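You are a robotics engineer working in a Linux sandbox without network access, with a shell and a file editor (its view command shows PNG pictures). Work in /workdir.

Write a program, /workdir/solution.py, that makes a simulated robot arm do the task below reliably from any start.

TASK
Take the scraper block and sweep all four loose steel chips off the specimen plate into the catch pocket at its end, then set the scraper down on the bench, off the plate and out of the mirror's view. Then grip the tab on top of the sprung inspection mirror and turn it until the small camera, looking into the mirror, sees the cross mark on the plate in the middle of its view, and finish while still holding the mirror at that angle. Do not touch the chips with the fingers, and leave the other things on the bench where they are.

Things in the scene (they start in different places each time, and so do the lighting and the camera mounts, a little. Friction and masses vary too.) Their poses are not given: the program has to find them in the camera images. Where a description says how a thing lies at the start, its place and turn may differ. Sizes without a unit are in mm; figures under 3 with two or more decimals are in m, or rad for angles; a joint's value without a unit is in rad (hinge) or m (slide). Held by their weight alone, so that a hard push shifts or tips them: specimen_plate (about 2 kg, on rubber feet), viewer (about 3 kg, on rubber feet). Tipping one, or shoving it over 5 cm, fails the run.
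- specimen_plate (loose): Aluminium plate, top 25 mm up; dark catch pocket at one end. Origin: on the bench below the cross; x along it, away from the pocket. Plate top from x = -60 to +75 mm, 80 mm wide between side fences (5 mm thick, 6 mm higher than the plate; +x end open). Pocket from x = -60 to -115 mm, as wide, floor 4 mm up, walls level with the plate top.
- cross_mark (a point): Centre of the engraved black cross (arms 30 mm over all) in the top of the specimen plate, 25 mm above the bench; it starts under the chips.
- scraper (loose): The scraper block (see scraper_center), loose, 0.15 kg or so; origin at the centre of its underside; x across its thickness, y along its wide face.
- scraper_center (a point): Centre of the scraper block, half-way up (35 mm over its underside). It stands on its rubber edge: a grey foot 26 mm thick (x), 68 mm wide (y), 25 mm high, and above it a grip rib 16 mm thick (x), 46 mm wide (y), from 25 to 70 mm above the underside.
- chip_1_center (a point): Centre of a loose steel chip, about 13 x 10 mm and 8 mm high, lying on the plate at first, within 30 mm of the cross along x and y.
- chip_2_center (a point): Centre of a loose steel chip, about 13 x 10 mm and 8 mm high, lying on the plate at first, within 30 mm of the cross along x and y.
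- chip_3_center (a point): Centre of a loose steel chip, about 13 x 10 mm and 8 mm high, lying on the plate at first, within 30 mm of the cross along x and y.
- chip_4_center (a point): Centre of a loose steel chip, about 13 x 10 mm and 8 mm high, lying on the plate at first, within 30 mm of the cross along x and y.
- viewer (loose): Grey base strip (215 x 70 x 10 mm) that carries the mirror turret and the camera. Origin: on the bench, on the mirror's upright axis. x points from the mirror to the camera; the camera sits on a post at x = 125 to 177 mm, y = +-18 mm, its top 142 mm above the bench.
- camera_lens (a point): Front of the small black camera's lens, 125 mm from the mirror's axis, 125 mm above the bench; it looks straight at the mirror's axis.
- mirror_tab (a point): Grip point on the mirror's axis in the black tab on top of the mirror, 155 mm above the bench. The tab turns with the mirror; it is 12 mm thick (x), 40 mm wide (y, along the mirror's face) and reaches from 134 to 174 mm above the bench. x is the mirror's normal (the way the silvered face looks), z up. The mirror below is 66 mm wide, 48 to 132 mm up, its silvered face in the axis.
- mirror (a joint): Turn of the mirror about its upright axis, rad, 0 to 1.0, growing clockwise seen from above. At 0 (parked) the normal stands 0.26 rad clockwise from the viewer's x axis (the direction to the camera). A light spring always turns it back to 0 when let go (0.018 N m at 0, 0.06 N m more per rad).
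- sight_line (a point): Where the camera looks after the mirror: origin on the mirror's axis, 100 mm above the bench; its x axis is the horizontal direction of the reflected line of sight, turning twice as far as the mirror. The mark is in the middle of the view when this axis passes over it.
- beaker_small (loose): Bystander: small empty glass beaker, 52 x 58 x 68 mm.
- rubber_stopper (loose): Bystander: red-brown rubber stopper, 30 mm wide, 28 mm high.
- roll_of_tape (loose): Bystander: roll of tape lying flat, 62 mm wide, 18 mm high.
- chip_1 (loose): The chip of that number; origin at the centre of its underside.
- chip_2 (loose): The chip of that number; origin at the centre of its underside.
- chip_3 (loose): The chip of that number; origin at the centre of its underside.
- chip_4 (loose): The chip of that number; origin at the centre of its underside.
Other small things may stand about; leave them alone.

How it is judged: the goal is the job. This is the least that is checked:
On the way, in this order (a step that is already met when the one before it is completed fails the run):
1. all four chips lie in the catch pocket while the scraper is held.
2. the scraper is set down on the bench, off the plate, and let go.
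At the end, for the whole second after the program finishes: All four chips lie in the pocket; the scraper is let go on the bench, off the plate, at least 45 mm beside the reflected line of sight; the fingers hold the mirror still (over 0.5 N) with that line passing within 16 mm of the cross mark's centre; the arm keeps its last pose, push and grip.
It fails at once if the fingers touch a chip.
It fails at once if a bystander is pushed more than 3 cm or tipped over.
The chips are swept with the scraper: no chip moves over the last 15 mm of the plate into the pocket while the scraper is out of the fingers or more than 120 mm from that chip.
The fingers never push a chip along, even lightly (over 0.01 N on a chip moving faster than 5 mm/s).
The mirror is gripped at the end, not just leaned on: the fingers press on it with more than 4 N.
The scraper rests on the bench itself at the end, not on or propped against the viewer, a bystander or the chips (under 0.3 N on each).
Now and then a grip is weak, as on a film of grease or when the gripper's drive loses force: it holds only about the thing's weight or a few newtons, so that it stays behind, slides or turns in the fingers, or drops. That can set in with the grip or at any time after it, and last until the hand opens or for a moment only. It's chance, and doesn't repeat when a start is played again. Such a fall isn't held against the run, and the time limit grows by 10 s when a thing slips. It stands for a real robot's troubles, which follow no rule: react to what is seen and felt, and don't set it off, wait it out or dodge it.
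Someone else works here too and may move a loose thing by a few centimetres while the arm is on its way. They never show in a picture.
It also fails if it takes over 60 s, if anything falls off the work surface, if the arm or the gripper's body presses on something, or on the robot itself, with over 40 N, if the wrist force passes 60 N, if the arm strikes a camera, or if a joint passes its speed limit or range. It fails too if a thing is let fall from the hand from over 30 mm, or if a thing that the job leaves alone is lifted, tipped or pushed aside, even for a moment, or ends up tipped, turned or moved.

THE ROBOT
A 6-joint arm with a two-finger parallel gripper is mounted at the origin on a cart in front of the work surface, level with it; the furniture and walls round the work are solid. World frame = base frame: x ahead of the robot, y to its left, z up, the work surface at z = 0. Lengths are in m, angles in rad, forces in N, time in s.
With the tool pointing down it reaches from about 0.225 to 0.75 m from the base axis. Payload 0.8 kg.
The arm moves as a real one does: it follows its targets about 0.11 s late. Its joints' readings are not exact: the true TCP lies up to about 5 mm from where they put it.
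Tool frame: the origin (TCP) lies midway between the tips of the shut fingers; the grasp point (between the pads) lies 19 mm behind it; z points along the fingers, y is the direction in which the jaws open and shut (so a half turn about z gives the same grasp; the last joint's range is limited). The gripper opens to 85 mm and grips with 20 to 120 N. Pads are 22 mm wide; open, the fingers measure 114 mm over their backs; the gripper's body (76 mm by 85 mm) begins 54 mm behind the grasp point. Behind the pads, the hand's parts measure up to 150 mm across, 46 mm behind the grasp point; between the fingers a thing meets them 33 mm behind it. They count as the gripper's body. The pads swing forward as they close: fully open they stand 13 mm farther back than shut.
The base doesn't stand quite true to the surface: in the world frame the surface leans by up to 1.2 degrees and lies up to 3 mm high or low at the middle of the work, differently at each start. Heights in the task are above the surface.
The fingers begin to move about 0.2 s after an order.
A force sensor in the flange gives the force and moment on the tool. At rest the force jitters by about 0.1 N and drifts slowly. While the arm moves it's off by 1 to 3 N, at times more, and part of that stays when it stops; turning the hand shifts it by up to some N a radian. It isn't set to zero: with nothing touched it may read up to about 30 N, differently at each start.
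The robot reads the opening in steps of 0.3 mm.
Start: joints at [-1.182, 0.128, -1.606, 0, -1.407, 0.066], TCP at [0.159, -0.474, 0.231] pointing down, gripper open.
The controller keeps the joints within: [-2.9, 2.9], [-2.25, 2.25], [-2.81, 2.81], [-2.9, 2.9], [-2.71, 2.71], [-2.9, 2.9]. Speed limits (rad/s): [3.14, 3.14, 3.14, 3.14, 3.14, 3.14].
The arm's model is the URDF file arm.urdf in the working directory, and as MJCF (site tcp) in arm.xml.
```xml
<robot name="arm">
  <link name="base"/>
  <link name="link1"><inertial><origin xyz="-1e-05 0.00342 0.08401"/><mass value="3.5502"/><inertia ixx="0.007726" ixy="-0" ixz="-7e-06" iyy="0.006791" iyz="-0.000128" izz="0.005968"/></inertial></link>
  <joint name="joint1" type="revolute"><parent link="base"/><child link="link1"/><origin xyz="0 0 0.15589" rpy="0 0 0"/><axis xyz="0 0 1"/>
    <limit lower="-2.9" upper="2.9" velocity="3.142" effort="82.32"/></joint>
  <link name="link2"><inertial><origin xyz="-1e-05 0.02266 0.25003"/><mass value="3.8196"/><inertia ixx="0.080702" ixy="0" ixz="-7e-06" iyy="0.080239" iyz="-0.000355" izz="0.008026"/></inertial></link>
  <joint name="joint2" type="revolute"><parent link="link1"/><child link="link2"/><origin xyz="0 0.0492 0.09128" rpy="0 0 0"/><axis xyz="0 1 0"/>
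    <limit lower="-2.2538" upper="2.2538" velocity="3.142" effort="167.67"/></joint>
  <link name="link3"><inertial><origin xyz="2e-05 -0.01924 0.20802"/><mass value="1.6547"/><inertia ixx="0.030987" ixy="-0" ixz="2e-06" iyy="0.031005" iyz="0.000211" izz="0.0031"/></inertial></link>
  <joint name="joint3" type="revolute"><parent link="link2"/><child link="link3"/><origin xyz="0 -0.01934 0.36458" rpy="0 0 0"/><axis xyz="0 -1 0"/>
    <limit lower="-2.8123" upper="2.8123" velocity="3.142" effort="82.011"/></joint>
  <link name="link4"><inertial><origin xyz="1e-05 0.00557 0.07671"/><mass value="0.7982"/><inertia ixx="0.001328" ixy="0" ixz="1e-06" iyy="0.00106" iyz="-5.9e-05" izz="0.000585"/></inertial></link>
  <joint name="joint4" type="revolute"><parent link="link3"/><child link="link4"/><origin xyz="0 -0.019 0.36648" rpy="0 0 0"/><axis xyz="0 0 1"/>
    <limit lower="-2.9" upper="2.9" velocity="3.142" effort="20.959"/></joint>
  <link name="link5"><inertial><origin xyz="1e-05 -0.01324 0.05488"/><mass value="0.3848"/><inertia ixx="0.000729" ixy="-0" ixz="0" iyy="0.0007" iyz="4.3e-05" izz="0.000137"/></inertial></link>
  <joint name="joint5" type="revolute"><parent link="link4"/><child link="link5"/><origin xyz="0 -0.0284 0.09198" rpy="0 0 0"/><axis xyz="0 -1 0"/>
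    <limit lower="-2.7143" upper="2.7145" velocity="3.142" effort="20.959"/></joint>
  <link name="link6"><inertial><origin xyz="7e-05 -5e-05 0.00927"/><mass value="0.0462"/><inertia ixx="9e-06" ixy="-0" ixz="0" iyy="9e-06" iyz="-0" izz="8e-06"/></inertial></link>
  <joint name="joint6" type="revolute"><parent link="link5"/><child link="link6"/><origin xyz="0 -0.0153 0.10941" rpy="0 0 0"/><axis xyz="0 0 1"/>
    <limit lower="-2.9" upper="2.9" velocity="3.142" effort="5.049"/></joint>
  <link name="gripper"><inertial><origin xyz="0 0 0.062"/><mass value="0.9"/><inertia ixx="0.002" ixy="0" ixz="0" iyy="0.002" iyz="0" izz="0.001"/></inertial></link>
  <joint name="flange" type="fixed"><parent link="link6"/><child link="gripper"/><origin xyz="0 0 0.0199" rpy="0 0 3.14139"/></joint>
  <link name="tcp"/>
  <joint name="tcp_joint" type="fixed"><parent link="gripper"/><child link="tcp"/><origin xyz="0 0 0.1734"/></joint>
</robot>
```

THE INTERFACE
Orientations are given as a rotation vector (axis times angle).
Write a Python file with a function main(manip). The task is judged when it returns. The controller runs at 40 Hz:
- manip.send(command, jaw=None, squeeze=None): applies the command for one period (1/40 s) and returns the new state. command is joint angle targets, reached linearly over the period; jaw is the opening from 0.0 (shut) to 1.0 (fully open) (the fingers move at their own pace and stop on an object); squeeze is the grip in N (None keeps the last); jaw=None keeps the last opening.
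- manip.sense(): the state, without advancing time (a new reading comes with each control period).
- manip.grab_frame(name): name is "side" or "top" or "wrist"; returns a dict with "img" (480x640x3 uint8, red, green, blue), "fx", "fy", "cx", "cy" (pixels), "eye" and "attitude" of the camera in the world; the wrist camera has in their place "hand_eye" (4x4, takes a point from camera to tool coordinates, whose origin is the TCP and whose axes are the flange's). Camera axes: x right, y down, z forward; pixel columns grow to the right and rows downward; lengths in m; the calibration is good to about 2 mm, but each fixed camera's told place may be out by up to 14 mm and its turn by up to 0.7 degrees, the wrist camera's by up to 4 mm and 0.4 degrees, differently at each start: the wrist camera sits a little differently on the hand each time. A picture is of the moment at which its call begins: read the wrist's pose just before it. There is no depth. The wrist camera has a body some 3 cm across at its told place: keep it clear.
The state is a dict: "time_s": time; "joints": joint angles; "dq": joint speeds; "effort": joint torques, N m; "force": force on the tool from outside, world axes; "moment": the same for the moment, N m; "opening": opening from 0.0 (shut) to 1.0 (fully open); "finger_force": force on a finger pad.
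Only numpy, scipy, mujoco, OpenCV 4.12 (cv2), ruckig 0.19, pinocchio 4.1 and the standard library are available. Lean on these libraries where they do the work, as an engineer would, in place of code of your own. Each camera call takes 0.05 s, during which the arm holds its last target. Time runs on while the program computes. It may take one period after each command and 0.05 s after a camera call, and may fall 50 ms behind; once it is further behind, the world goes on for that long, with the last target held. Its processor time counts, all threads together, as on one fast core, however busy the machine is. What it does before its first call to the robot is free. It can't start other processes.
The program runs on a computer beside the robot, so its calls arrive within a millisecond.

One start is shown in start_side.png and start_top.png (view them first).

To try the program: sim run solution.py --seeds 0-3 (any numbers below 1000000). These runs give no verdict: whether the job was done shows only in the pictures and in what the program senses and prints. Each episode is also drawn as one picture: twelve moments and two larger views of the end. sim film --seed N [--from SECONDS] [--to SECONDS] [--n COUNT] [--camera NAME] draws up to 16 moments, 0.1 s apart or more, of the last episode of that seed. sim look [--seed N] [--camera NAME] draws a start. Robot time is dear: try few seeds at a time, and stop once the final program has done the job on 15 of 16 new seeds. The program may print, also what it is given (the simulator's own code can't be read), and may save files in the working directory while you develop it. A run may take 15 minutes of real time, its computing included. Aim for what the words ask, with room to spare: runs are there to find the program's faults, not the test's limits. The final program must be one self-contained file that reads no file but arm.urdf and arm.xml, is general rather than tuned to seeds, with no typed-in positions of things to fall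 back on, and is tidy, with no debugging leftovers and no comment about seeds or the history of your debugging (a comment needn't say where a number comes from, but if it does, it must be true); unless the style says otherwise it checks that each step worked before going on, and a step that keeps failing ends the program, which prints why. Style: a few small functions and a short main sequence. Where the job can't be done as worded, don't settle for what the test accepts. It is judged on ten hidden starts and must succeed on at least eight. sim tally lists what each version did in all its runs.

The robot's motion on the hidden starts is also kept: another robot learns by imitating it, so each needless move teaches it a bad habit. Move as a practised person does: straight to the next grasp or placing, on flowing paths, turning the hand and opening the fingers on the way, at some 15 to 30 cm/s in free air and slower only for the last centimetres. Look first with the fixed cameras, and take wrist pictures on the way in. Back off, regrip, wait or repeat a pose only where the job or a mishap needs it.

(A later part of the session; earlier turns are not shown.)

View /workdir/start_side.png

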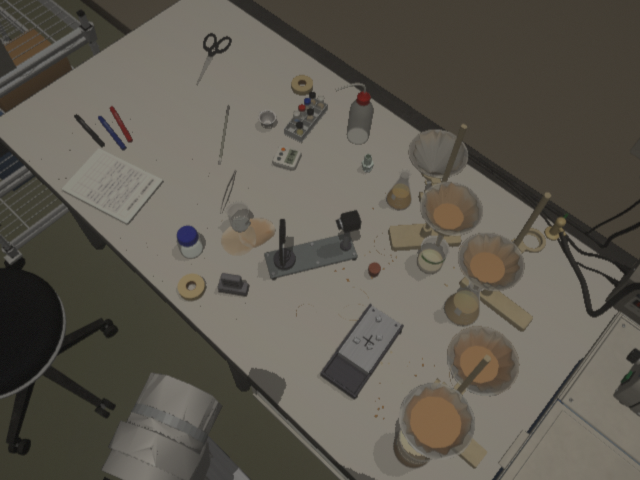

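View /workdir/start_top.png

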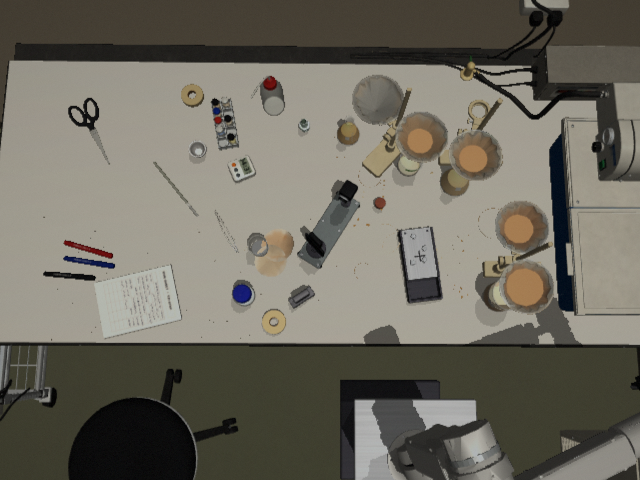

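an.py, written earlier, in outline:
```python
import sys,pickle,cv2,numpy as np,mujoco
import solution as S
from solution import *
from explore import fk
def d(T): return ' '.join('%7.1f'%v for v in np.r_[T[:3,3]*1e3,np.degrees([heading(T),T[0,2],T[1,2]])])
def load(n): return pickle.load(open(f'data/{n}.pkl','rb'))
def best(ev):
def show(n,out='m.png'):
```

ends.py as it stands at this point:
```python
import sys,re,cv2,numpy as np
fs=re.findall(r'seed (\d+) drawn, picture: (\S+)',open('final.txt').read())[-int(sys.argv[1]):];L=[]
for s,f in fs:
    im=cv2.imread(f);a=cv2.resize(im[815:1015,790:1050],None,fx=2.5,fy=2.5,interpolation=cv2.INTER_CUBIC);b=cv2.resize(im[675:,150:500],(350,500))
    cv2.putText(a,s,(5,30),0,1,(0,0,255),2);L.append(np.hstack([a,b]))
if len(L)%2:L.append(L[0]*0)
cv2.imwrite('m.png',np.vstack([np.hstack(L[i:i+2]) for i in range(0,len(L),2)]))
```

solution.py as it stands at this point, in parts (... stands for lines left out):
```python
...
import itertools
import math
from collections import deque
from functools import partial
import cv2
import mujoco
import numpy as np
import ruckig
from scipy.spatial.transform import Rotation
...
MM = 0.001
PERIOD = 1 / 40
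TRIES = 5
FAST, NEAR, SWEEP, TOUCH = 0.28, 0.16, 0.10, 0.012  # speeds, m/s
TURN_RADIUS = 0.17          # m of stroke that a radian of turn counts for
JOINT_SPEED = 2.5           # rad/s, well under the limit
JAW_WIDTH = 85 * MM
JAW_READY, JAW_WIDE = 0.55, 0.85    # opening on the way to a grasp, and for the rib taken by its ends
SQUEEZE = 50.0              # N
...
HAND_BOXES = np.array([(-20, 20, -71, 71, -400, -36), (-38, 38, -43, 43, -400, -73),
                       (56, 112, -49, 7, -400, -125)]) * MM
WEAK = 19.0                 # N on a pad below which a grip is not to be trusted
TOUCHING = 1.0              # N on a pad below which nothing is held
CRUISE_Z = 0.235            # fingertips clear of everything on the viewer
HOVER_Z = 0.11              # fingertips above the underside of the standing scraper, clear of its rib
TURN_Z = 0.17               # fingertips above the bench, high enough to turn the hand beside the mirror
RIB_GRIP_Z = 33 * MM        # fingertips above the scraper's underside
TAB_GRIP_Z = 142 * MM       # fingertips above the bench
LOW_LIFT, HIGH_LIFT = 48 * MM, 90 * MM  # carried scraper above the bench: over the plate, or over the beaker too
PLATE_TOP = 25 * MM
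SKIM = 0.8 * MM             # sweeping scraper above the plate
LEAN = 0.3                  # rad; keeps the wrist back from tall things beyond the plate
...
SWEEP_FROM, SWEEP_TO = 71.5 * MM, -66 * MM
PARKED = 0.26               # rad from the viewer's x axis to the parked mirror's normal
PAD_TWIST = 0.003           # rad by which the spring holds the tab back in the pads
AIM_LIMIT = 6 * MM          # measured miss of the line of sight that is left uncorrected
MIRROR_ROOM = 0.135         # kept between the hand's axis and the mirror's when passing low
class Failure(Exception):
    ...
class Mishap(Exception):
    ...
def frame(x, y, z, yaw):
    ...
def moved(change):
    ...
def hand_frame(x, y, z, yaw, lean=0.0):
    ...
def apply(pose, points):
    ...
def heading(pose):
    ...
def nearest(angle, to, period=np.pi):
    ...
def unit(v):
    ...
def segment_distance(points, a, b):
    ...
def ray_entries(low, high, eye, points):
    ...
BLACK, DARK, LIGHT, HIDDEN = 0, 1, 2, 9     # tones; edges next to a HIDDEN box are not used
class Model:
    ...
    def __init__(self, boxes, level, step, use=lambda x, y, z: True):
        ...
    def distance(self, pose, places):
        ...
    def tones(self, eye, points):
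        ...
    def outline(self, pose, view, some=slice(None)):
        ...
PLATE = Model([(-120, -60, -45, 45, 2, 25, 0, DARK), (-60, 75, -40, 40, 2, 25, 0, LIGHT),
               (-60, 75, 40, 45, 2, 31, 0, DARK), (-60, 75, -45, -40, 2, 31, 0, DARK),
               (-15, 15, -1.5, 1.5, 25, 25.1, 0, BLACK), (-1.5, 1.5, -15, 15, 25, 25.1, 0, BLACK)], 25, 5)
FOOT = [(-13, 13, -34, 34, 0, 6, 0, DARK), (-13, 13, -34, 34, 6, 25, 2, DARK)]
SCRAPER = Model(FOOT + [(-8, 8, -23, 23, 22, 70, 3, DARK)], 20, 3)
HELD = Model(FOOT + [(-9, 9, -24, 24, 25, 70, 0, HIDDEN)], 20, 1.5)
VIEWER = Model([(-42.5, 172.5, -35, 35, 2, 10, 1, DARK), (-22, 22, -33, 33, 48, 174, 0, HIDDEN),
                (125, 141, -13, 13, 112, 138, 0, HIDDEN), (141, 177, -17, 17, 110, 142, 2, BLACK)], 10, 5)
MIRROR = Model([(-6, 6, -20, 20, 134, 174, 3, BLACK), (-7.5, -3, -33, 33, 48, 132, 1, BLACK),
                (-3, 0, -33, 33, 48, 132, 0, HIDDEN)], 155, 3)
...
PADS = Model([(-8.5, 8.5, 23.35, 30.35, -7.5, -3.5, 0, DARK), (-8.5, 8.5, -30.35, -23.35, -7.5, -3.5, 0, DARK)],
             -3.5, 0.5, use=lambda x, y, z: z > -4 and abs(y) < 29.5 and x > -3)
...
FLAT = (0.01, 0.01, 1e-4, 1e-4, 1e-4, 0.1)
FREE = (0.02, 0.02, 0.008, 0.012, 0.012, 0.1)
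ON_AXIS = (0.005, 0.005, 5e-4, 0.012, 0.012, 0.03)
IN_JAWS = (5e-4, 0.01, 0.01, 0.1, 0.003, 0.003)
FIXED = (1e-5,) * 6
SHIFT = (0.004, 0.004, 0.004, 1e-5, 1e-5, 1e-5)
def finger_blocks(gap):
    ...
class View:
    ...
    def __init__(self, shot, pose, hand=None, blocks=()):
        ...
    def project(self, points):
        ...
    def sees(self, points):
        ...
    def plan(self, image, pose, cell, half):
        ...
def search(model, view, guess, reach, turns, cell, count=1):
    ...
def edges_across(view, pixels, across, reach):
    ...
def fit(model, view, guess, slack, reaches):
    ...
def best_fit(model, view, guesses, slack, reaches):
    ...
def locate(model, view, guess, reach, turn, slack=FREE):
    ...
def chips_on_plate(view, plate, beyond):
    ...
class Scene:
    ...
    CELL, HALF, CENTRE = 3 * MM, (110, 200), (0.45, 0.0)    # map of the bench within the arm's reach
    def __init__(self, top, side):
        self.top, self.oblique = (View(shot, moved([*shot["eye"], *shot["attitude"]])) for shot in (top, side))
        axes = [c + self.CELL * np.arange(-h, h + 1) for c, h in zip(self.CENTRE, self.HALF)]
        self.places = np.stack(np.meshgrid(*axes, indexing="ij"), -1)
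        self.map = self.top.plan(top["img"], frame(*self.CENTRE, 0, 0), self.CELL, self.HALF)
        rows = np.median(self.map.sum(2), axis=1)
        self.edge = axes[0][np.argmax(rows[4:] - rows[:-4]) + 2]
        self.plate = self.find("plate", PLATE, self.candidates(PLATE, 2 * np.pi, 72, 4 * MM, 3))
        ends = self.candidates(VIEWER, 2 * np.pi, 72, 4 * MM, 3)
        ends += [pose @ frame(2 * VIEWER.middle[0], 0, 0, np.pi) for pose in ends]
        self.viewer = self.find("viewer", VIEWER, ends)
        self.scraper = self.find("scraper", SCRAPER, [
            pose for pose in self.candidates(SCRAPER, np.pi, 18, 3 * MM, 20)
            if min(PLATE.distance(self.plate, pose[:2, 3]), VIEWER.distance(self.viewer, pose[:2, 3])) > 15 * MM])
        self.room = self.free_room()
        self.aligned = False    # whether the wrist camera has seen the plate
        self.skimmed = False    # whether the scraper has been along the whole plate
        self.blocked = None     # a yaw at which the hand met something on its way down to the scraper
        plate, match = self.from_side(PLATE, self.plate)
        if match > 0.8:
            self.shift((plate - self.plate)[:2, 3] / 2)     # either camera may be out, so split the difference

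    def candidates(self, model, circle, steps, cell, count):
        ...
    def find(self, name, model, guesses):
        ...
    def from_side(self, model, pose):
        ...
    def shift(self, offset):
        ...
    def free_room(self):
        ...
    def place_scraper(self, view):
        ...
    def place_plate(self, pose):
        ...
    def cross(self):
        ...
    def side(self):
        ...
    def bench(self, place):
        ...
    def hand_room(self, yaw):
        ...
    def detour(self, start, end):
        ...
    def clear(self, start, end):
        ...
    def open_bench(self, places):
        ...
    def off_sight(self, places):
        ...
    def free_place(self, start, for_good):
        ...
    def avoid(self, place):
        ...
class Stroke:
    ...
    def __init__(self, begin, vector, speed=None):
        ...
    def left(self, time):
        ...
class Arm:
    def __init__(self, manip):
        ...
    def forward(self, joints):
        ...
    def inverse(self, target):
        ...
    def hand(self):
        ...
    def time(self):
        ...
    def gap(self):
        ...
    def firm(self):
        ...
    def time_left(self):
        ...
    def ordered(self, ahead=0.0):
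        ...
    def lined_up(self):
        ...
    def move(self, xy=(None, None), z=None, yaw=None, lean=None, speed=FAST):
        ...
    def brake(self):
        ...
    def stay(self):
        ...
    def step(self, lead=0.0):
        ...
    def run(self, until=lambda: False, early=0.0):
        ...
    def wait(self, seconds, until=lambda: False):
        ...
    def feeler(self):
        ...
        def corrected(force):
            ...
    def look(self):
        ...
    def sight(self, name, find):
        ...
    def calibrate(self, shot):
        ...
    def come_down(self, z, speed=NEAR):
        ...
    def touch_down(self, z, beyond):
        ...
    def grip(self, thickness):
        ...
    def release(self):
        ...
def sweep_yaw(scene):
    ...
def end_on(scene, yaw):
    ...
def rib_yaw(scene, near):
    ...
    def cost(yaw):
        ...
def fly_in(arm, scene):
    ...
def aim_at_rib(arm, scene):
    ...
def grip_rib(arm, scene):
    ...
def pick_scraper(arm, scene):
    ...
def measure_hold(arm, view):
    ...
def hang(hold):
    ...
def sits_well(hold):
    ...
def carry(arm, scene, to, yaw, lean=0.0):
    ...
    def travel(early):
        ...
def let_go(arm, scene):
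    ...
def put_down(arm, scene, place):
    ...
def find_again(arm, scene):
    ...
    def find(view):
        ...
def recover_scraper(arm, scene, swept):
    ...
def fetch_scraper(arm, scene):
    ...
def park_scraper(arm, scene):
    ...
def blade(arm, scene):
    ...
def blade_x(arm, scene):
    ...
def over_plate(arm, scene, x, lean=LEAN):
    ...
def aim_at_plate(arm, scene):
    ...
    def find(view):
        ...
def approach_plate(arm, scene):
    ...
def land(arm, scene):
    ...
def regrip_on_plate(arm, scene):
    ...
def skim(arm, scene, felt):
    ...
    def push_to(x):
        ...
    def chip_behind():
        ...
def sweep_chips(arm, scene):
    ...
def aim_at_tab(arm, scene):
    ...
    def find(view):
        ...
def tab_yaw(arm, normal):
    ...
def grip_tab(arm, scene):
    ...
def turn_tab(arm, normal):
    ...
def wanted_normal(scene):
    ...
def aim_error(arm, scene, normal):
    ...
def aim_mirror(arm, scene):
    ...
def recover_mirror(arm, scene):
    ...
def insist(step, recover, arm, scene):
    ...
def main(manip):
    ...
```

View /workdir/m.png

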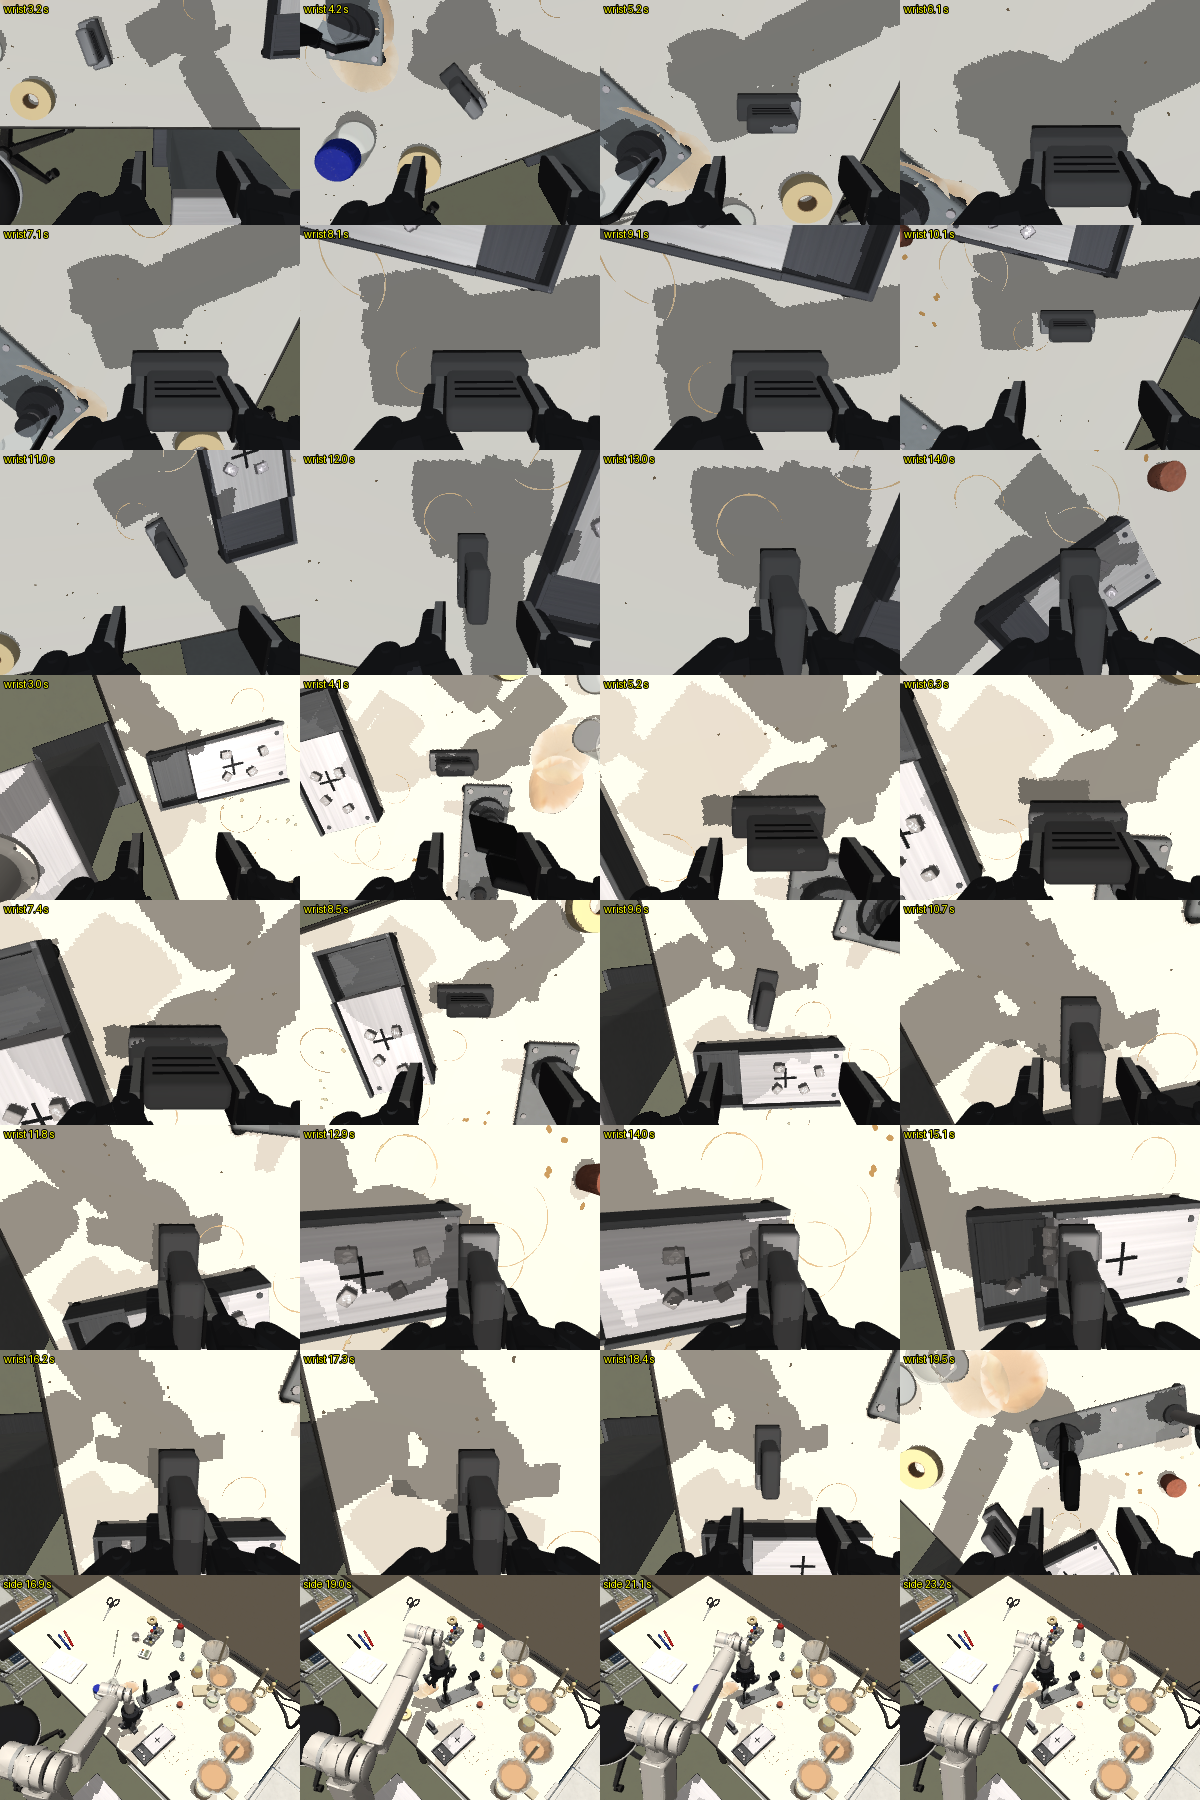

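```bash
cd /workdir && p=$(sim look --seed 238 --camera top | awk '{print $2}'); cat > w.py <<E
from an import *
cal=dict(pickle.load(open('data/ex0.pkl','rb'))[1][0]);Scene.from_side=lambda s,m,p:(p,0.)
sh=dict(cal,img=cv2.imread('$p')[...,::-1].copy());sc=Scene(sh,sh)
print(d(sc.scraper),'|',d(sc.viewer),np.linalg.norm((sc.scraper-sc.viewer)[:2,3]),np.degrees([sweep_yaw(sc),rib_yaw(sc,sweep_yaw(sc)-.4)]))
b=np.arctan2(sc.scraper[1,3],sc.scraper[0,3])
for y in nearest(heading(sc.scraper),b)+np.pi/2*np.arange(-2,3):
    print('%.0f'%np.degrees(y),end_on(sc,y),abs(y-b)>2.7,'%.0f'%(1e3*sc.hand_room(y)),apply(np.linalg.inv(hand_frame(*sc.scraper[:3,3],y)),sc.viewer[:3,3])*1e3)
E
python3 w.py
```

```text
  418.5   317.9     0.0   105.1    -0.0     0.0 |   542.5   412.7     0.0   -32.3     0.0     0.0 0.15613764633833593 [93.36 15.11]
-75 True False 50 [ -59.28 -144.45   -0.  ]
15 False False 14 [144.45 -59.28  -0.  ]
105 True False 50 [ 59.28 144.45  -0.  ]
195 False True 74 [-144.45   59.28   -0.  ]
285 True True 50 [ -59.28 -144.45   -0.  ]
```

```bash
cd /workdir && sim run solution.py --seeds 241-245 | tee -a final.txt | grep -v drawn; python3 ends.py 5; md5sum -c final.md5; sim tally
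```

View /workdir/m.png

```text
seed 241: ran (18.92 s, 0.34 s of it while the program computed)
  peaks (forces smoothed over 0.04 s; joint_speed as a share of its limit): {'wrist_N': 10.72, 'joint_speed': 0.41}
  printed:
    Done: the plate is clear, the scraper is put away and the mirror is held on the cross.
seed 242: ran (26.71 s, 0.21 s of it while the program computed)
  peaks (forces smoothed over 0.04 s; joint_speed as a share of its limit): {'wrist_N': 10.18, 'joint_speed': 0.62}; upsets: ['scraper was moved 24 mm at 3.9 s']
  printed:
    Done: the plate is clear, the scraper is put away and the mirror is held on the cross.
seed 243: ran (21.02 s, 0.23 s of it while the program computed)
  peaks (forces smoothed over 0.04 s; joint_speed as a share of its limit): {'wrist_N': 9.47, 'joint_speed': 0.5}
  printed:
    15.2 s: the wrist camera does not show the mirror.
    16.4 s: the wrist camera does not show the mirror.
    17.5 s: the wrist camera does not show the mirror.
    18.6 s: the wrist camera does not show the mirror.
    19.7 s: the wrist camera does not show the mirror.
    Stopped: aim_mirror went wrong 5 times.
seed 244: ran (18.35 s, 0.25 s of it while the program computed)
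  peaks (forces smoothed over 0.04 s; joint_speed as a share of its limit): {'wrist_N': 9.21, 'joint_speed': 0.46}
  printed:
    Done: the plate is clear, the scraper is put away and the mirror is held on the cross.
seed 245: ran (18.13 s, 0.33 s of it while the program computed)
  peaks (forces smoothed over 0.04 s; joint_speed as a share of its limit): {'wrist_N': 7.37, 'joint_speed': 0.42}; upsets: ['scraper was moved 32 mm at 3.7 s']
  printed:
    Done: the plate is clear, the scraper is put away and the mirror is held on the cross.
5 run
solution.py: OK
versions 1-6: 22 runs
version 7, dev.py: 8 runs, on seeds 7-11,20,32,50; peak wrist force 42 N, highest fall 7 mm, largest shift of a thing to be left alone 0 mm
version 8, dev.py: 6 runs, on seeds 7,10,12,25,27-28; peak wrist force 12 N, highest fall 7 mm, largest shift of a thing to be left alone 0 mm
version 9, dev.py: 3 runs, on seeds 115,118,151; peak wrist force 13 N, highest fall 7 mm, largest shift of a thing to be left alone 0 mm
version 10, dev.py: 1 runs, on seeds 140; peak wrist force 10 N, highest fall 5 mm, largest shift of a thing to be left alone 0 mm
version 11, dev.py: 1 runs, on seeds 108; peak wrist force 10 N, highest fall 6 mm, largest shift of a thing to be left alone 0 mm
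version 12, dev.py: 1 runs, on seeds 145; peak wrist force 13 N, highest fall 5 mm, largest shift of a thing to be left alone 0 mm
version 13, solution.py: 4 runs, on seeds 200-203; peak wrist force 13 N, highest fall 7 mm, largest shift of a thing to be left alone 0 mm
version 14, dev.py: 1 runs, on seeds 202; peak wrist force 11 N, highest fall 6 mm, largest shift of a thing to be left alone 0 mm
version 15, solution.py: 6 runs, on seeds 210-215; peak wrist force 36 N, highest fall 8 mm, largest shift of a thing to be left alone 0 mm
version 16, dev.py: 4 runs, on seeds 108,152,210,225; peak wrist force 13 N, highest fall 8 mm, largest shift of a thing to be left alone 0 mm
version 17, solution.py: 6 runs, on seeds 220-225; peak wrist force 12 N, highest fall 8 mm, largest shift of a thing to be left alone 0 mm
version 18, solution.py as it stands: 16 runs, on seeds 230-245; peak wrist force 13 N, highest fall 8 mm, largest shift of a thing to be left alone 0 mm
```

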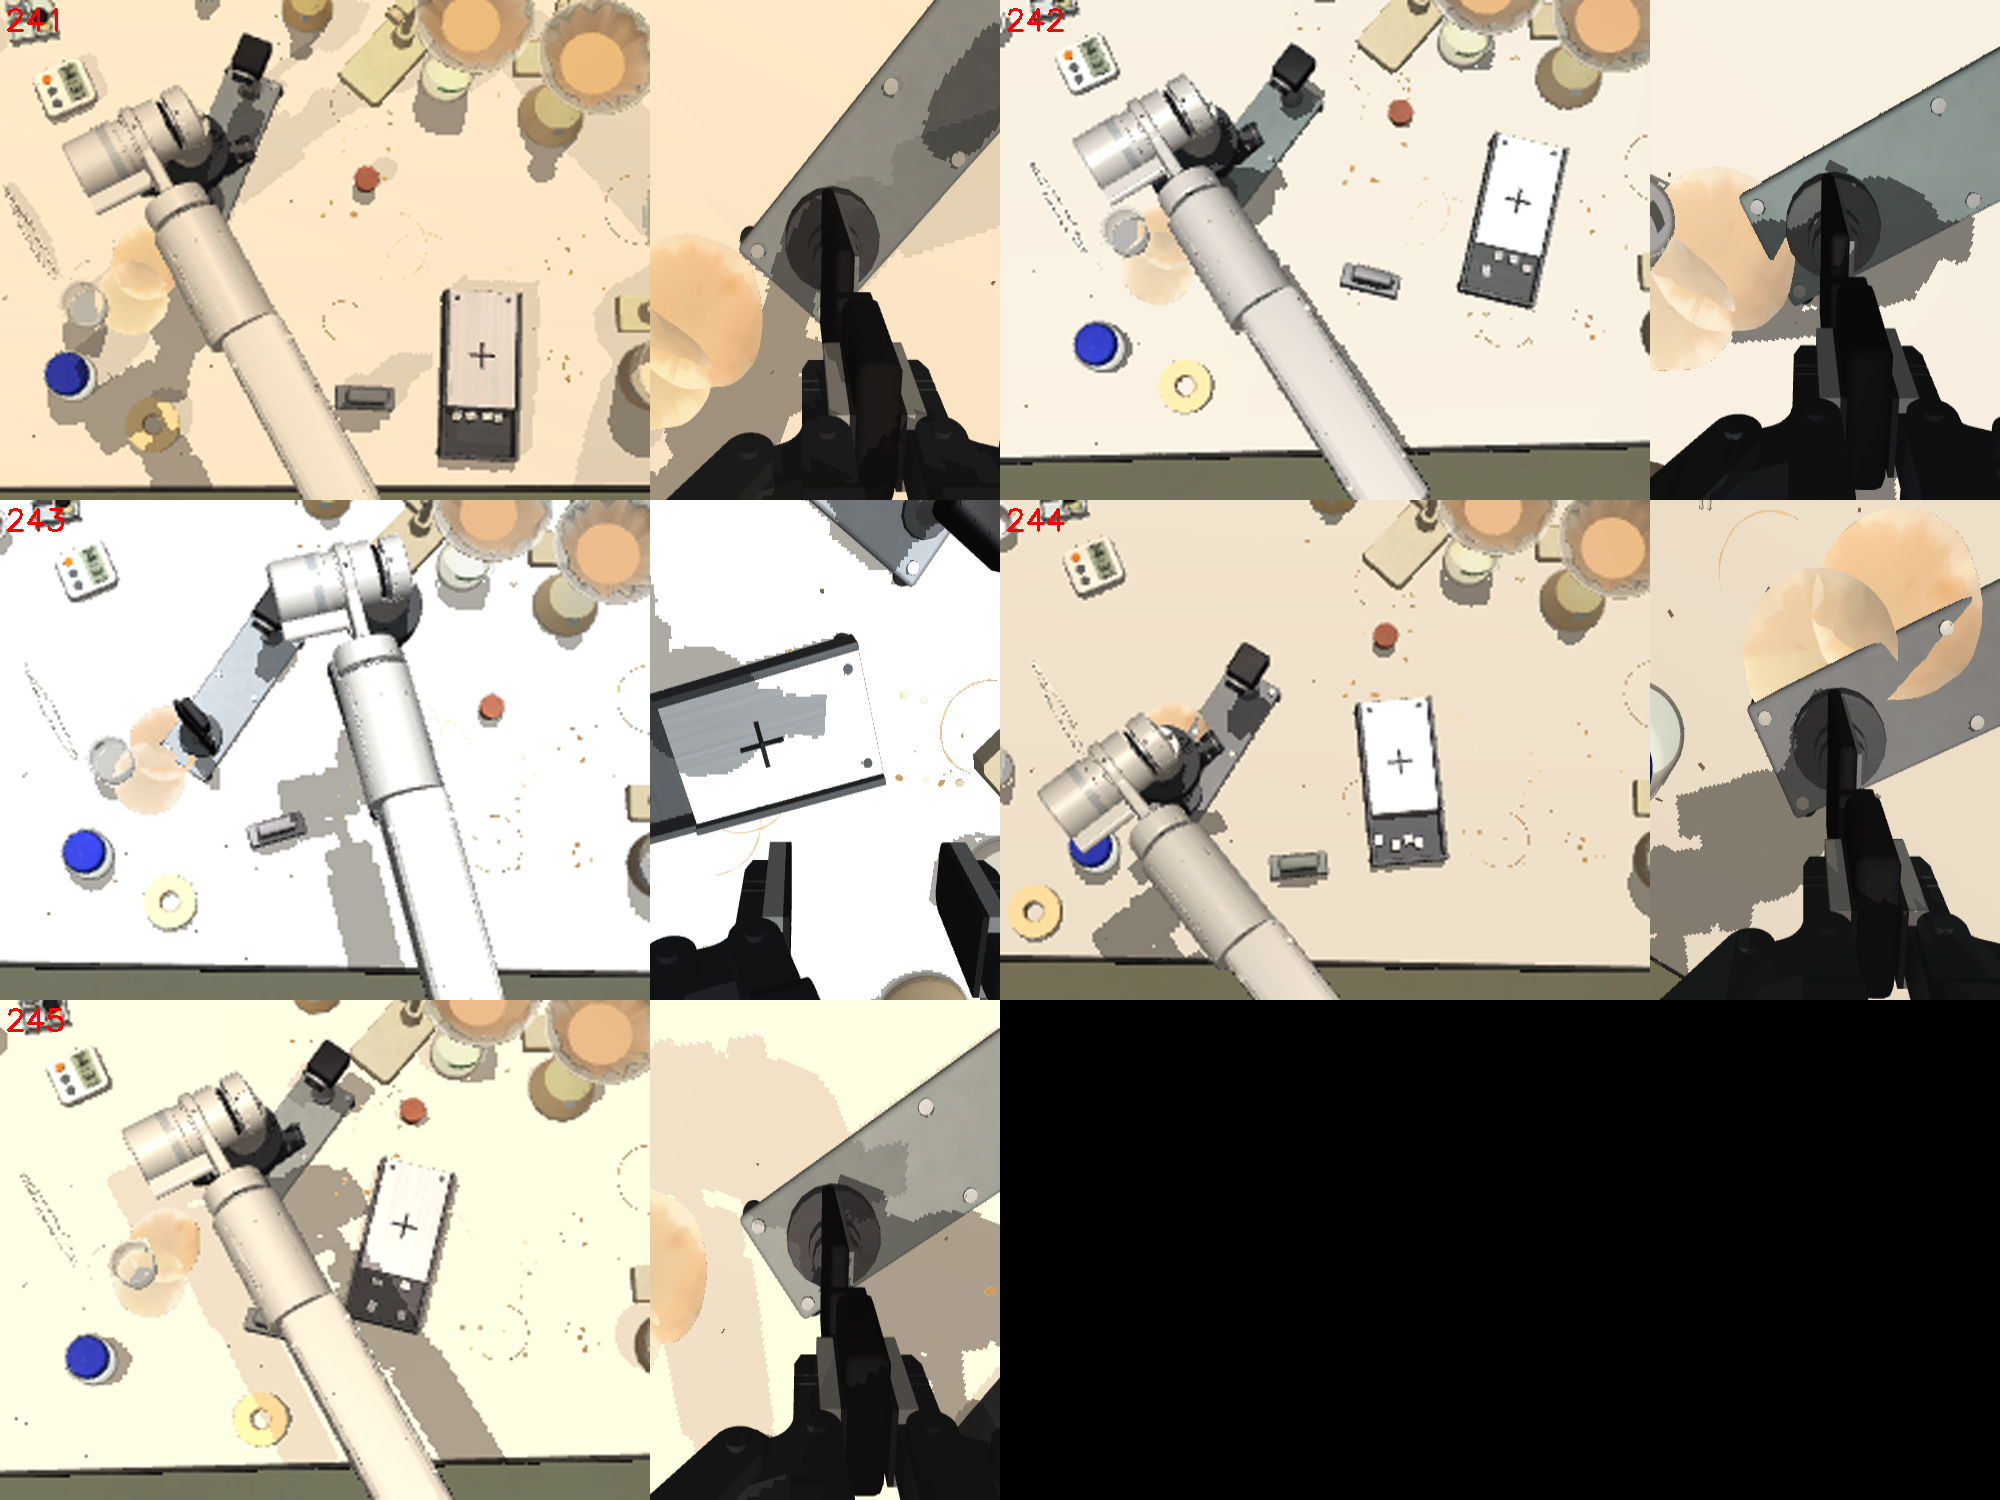

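```bash
cd /workdir && t=$(sim look --seed 243 --camera top | awk '{print $2}'); s=$(sim look --seed 243 --camera side | awk '{print $2}'); cp $t looks/x_243.png; cp $s looks/xs_243.png; cat > w.py <<E
from an import *
cal,cs=[dict(f) for f in pickle.load(open('data/ex0.pkl','rb'))[1][:2]]
rd=lambda c,f:dict(c,img=cv2.imread(f)[...,::-1].copy())
_find=Scene.find
def find(self,name,model,guesses):
    for g in guesses:
        P,q=fit(model,self.top,g,FLAT,(4,3))
        if q>.5: print(name,d(P),'%.2f %.2f'%(q,self.from_side(model,P)[1]))
    return _find(self,name,model,guesses)
Scene.find=find
sc=Scene(rd(cal,'$t'),rd(cs,'$s'));print(d(sc.viewer))
E
python3 w.py; a=$(sim film --seed 242 --from 3.2 --to 7 --n 8 --camera wrist | awk '{print $2}'); python3 -c "
import cv2,numpy as np
f=[l.split()[-1] for l in open('final.txt') if 'seed 243 drawn' in l][0]
cv2.imwrite('m.png',np.vstack([cv2.resize(np.hstack([cv2.imread('$t'),cv2.imread('$s')]),(1200,450)),cv2.imread(f)[:675],cv2.imread('$a')]))"
```

View /workdir/m.png

```text
plate   603.2   117.3    -0.0    15.6     0.0    -0.0 1.00 1.00
plate   603.1   117.2    -0.0    15.6     0.0    -0.0 1.00 1.00
plate   615.7   120.8    -0.0    15.7     0.0    -0.0 0.64 1.00
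viewer   647.2   140.3     0.0  -164.1    -0.0    -0.0 0.60 0.54
viewer   648.1   140.6    -0.0  -164.2    -0.0    -0.0 0.56 0.53
scraper   487.3   248.9     0.0   126.2     0.0    -0.0 1.00 1.00
scraper   591.9   331.8    -0.0   128.1    -0.0     0.0 0.89 0.67
scraper   557.3   320.3    -0.0    86.8     0.0    -0.0 0.75 0.65
scraper   582.2   323.3    -0.0   132.3    -0.0     0.0 0.80 0.66
scraper   712.8   -96.7    -0.0   133.0    -0.0     0.0 0.61 0.48
scraper   673.9   235.7     0.0    54.0     0.0     0.0 0.71 0.65
scraper   587.5   344.0    -0.0   103.9     0.0    -0.0 0.54 0.61
  626.6   128.6     0.0  -164.1    -0.0    -0.0
```

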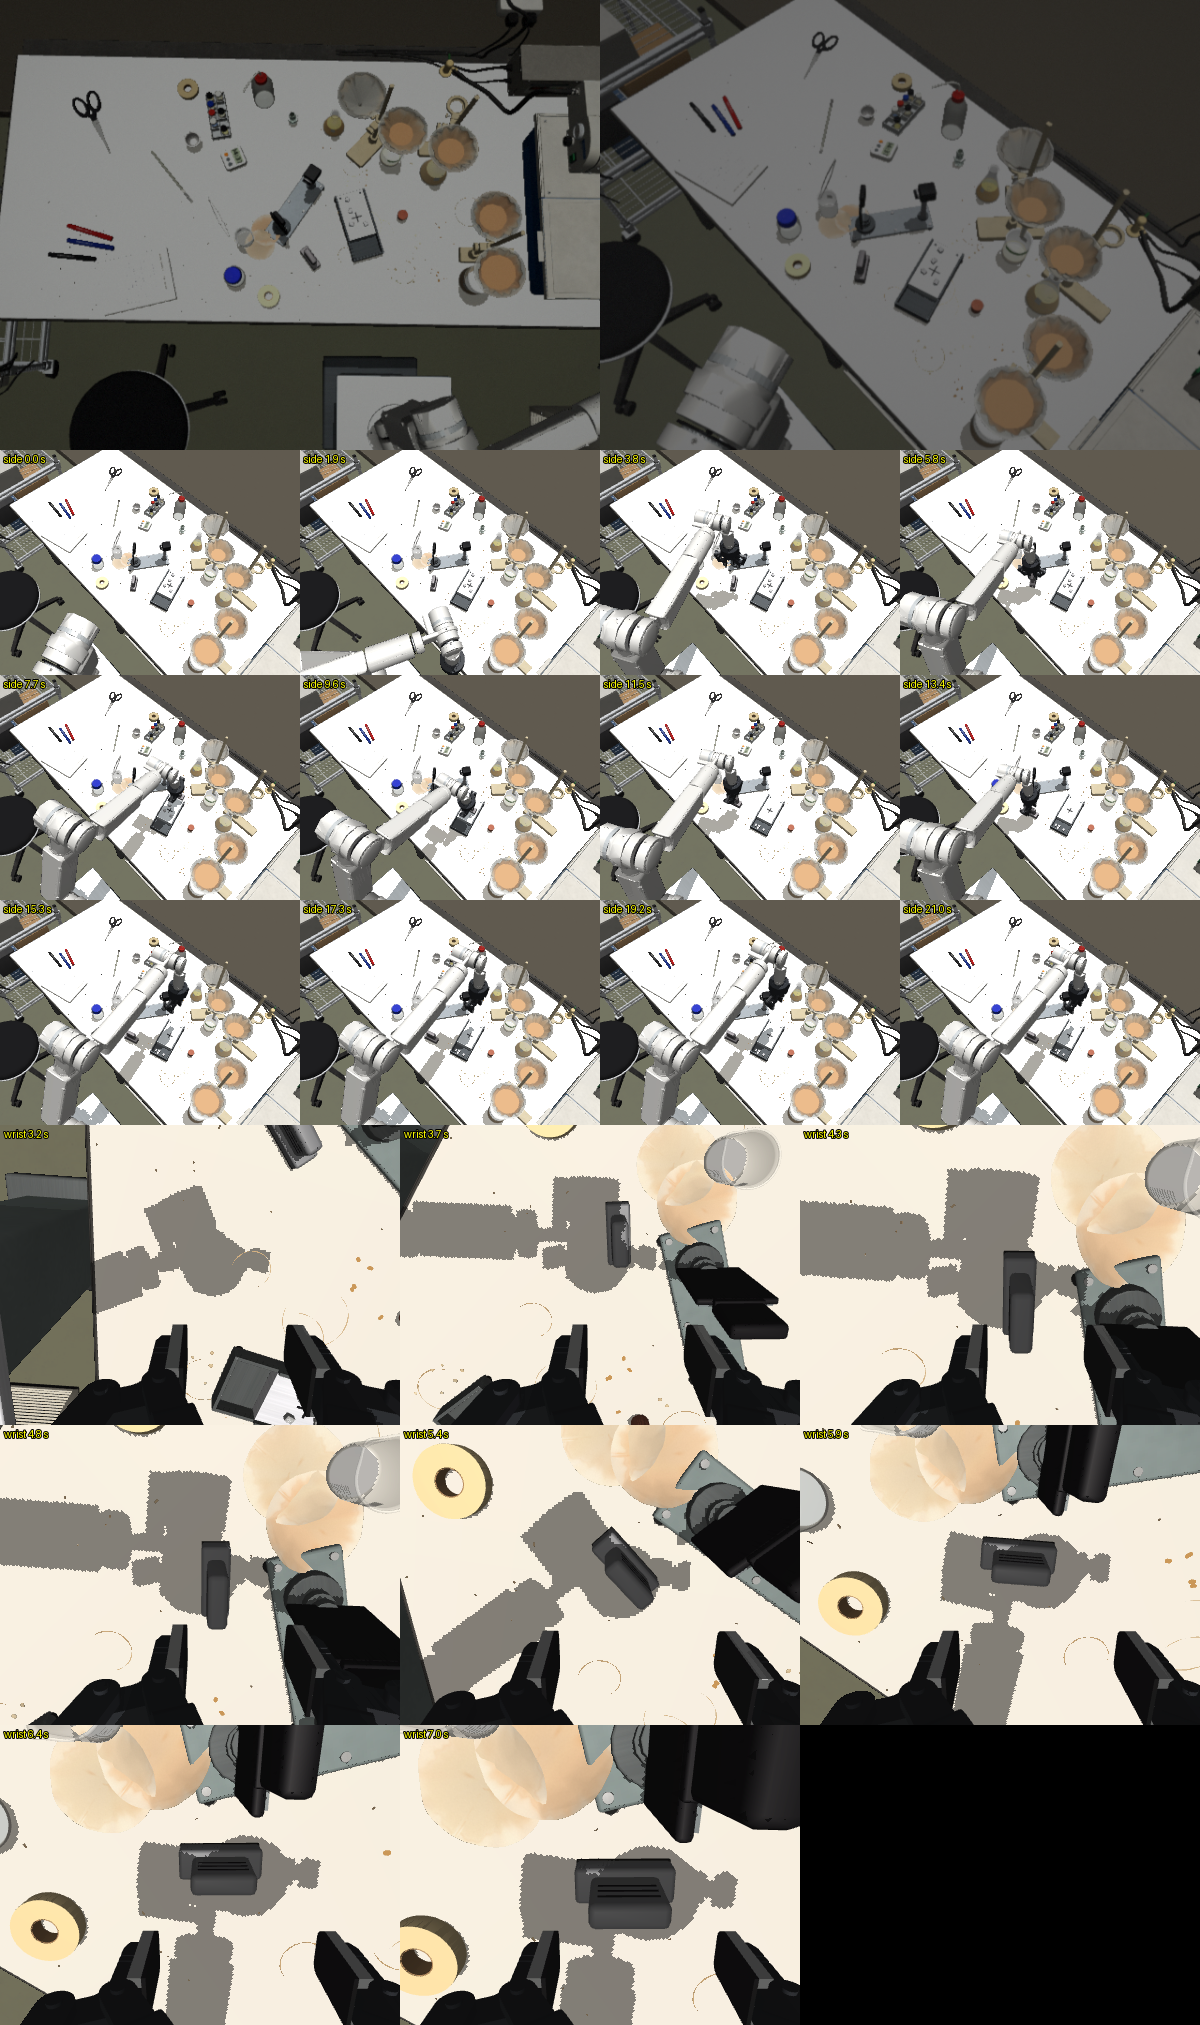

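```bash
cd /workdir && sed 's/ends = self.candidates(VIEWER, 2 \* np.pi, 72, 4 \* MM, 3)/ends = self.candidates(VIEWER, 2 * np.pi, 72, 4 * MM, 12)/' solution.py > /tmp/trial.py && python3 - <<'E'
import sys;sys.path.insert(0,'/tmp')
from an import *
import trial
cal,cs=[dict(f) for f in pickle.load(open('data/ex0.pkl','rb'))[1][:2]]
rd=lambda c,f:dict(c,img=cv2.imread(f)[...,::-1].copy())
for M in(S,trial): print(M.__name__,d(M.Scene(rd(cal,'looks/x_243.png'),rd(cs,'looks/xs_243.png')).viewer))
E
md5sum -c final.md5; grep -c Done final.txt; grep -c "was moved" final.txt; grep -n -i "seed\|debug\|# DEV" solution.py; sim tally | tail -1
```

```text
solution   626.6   128.6     0.0  -164.1    -0.0    -0.0
trial   554.5   318.7     0.0   -34.4    -0.0    -0.0
solution.py: OK
15
7
version 18, solution.py as it stands: 16 runs, on seeds 230-245; peak wrist force 13 N, highest fall 8 mm, largest shift of a thing to be left alone 0 mm
```

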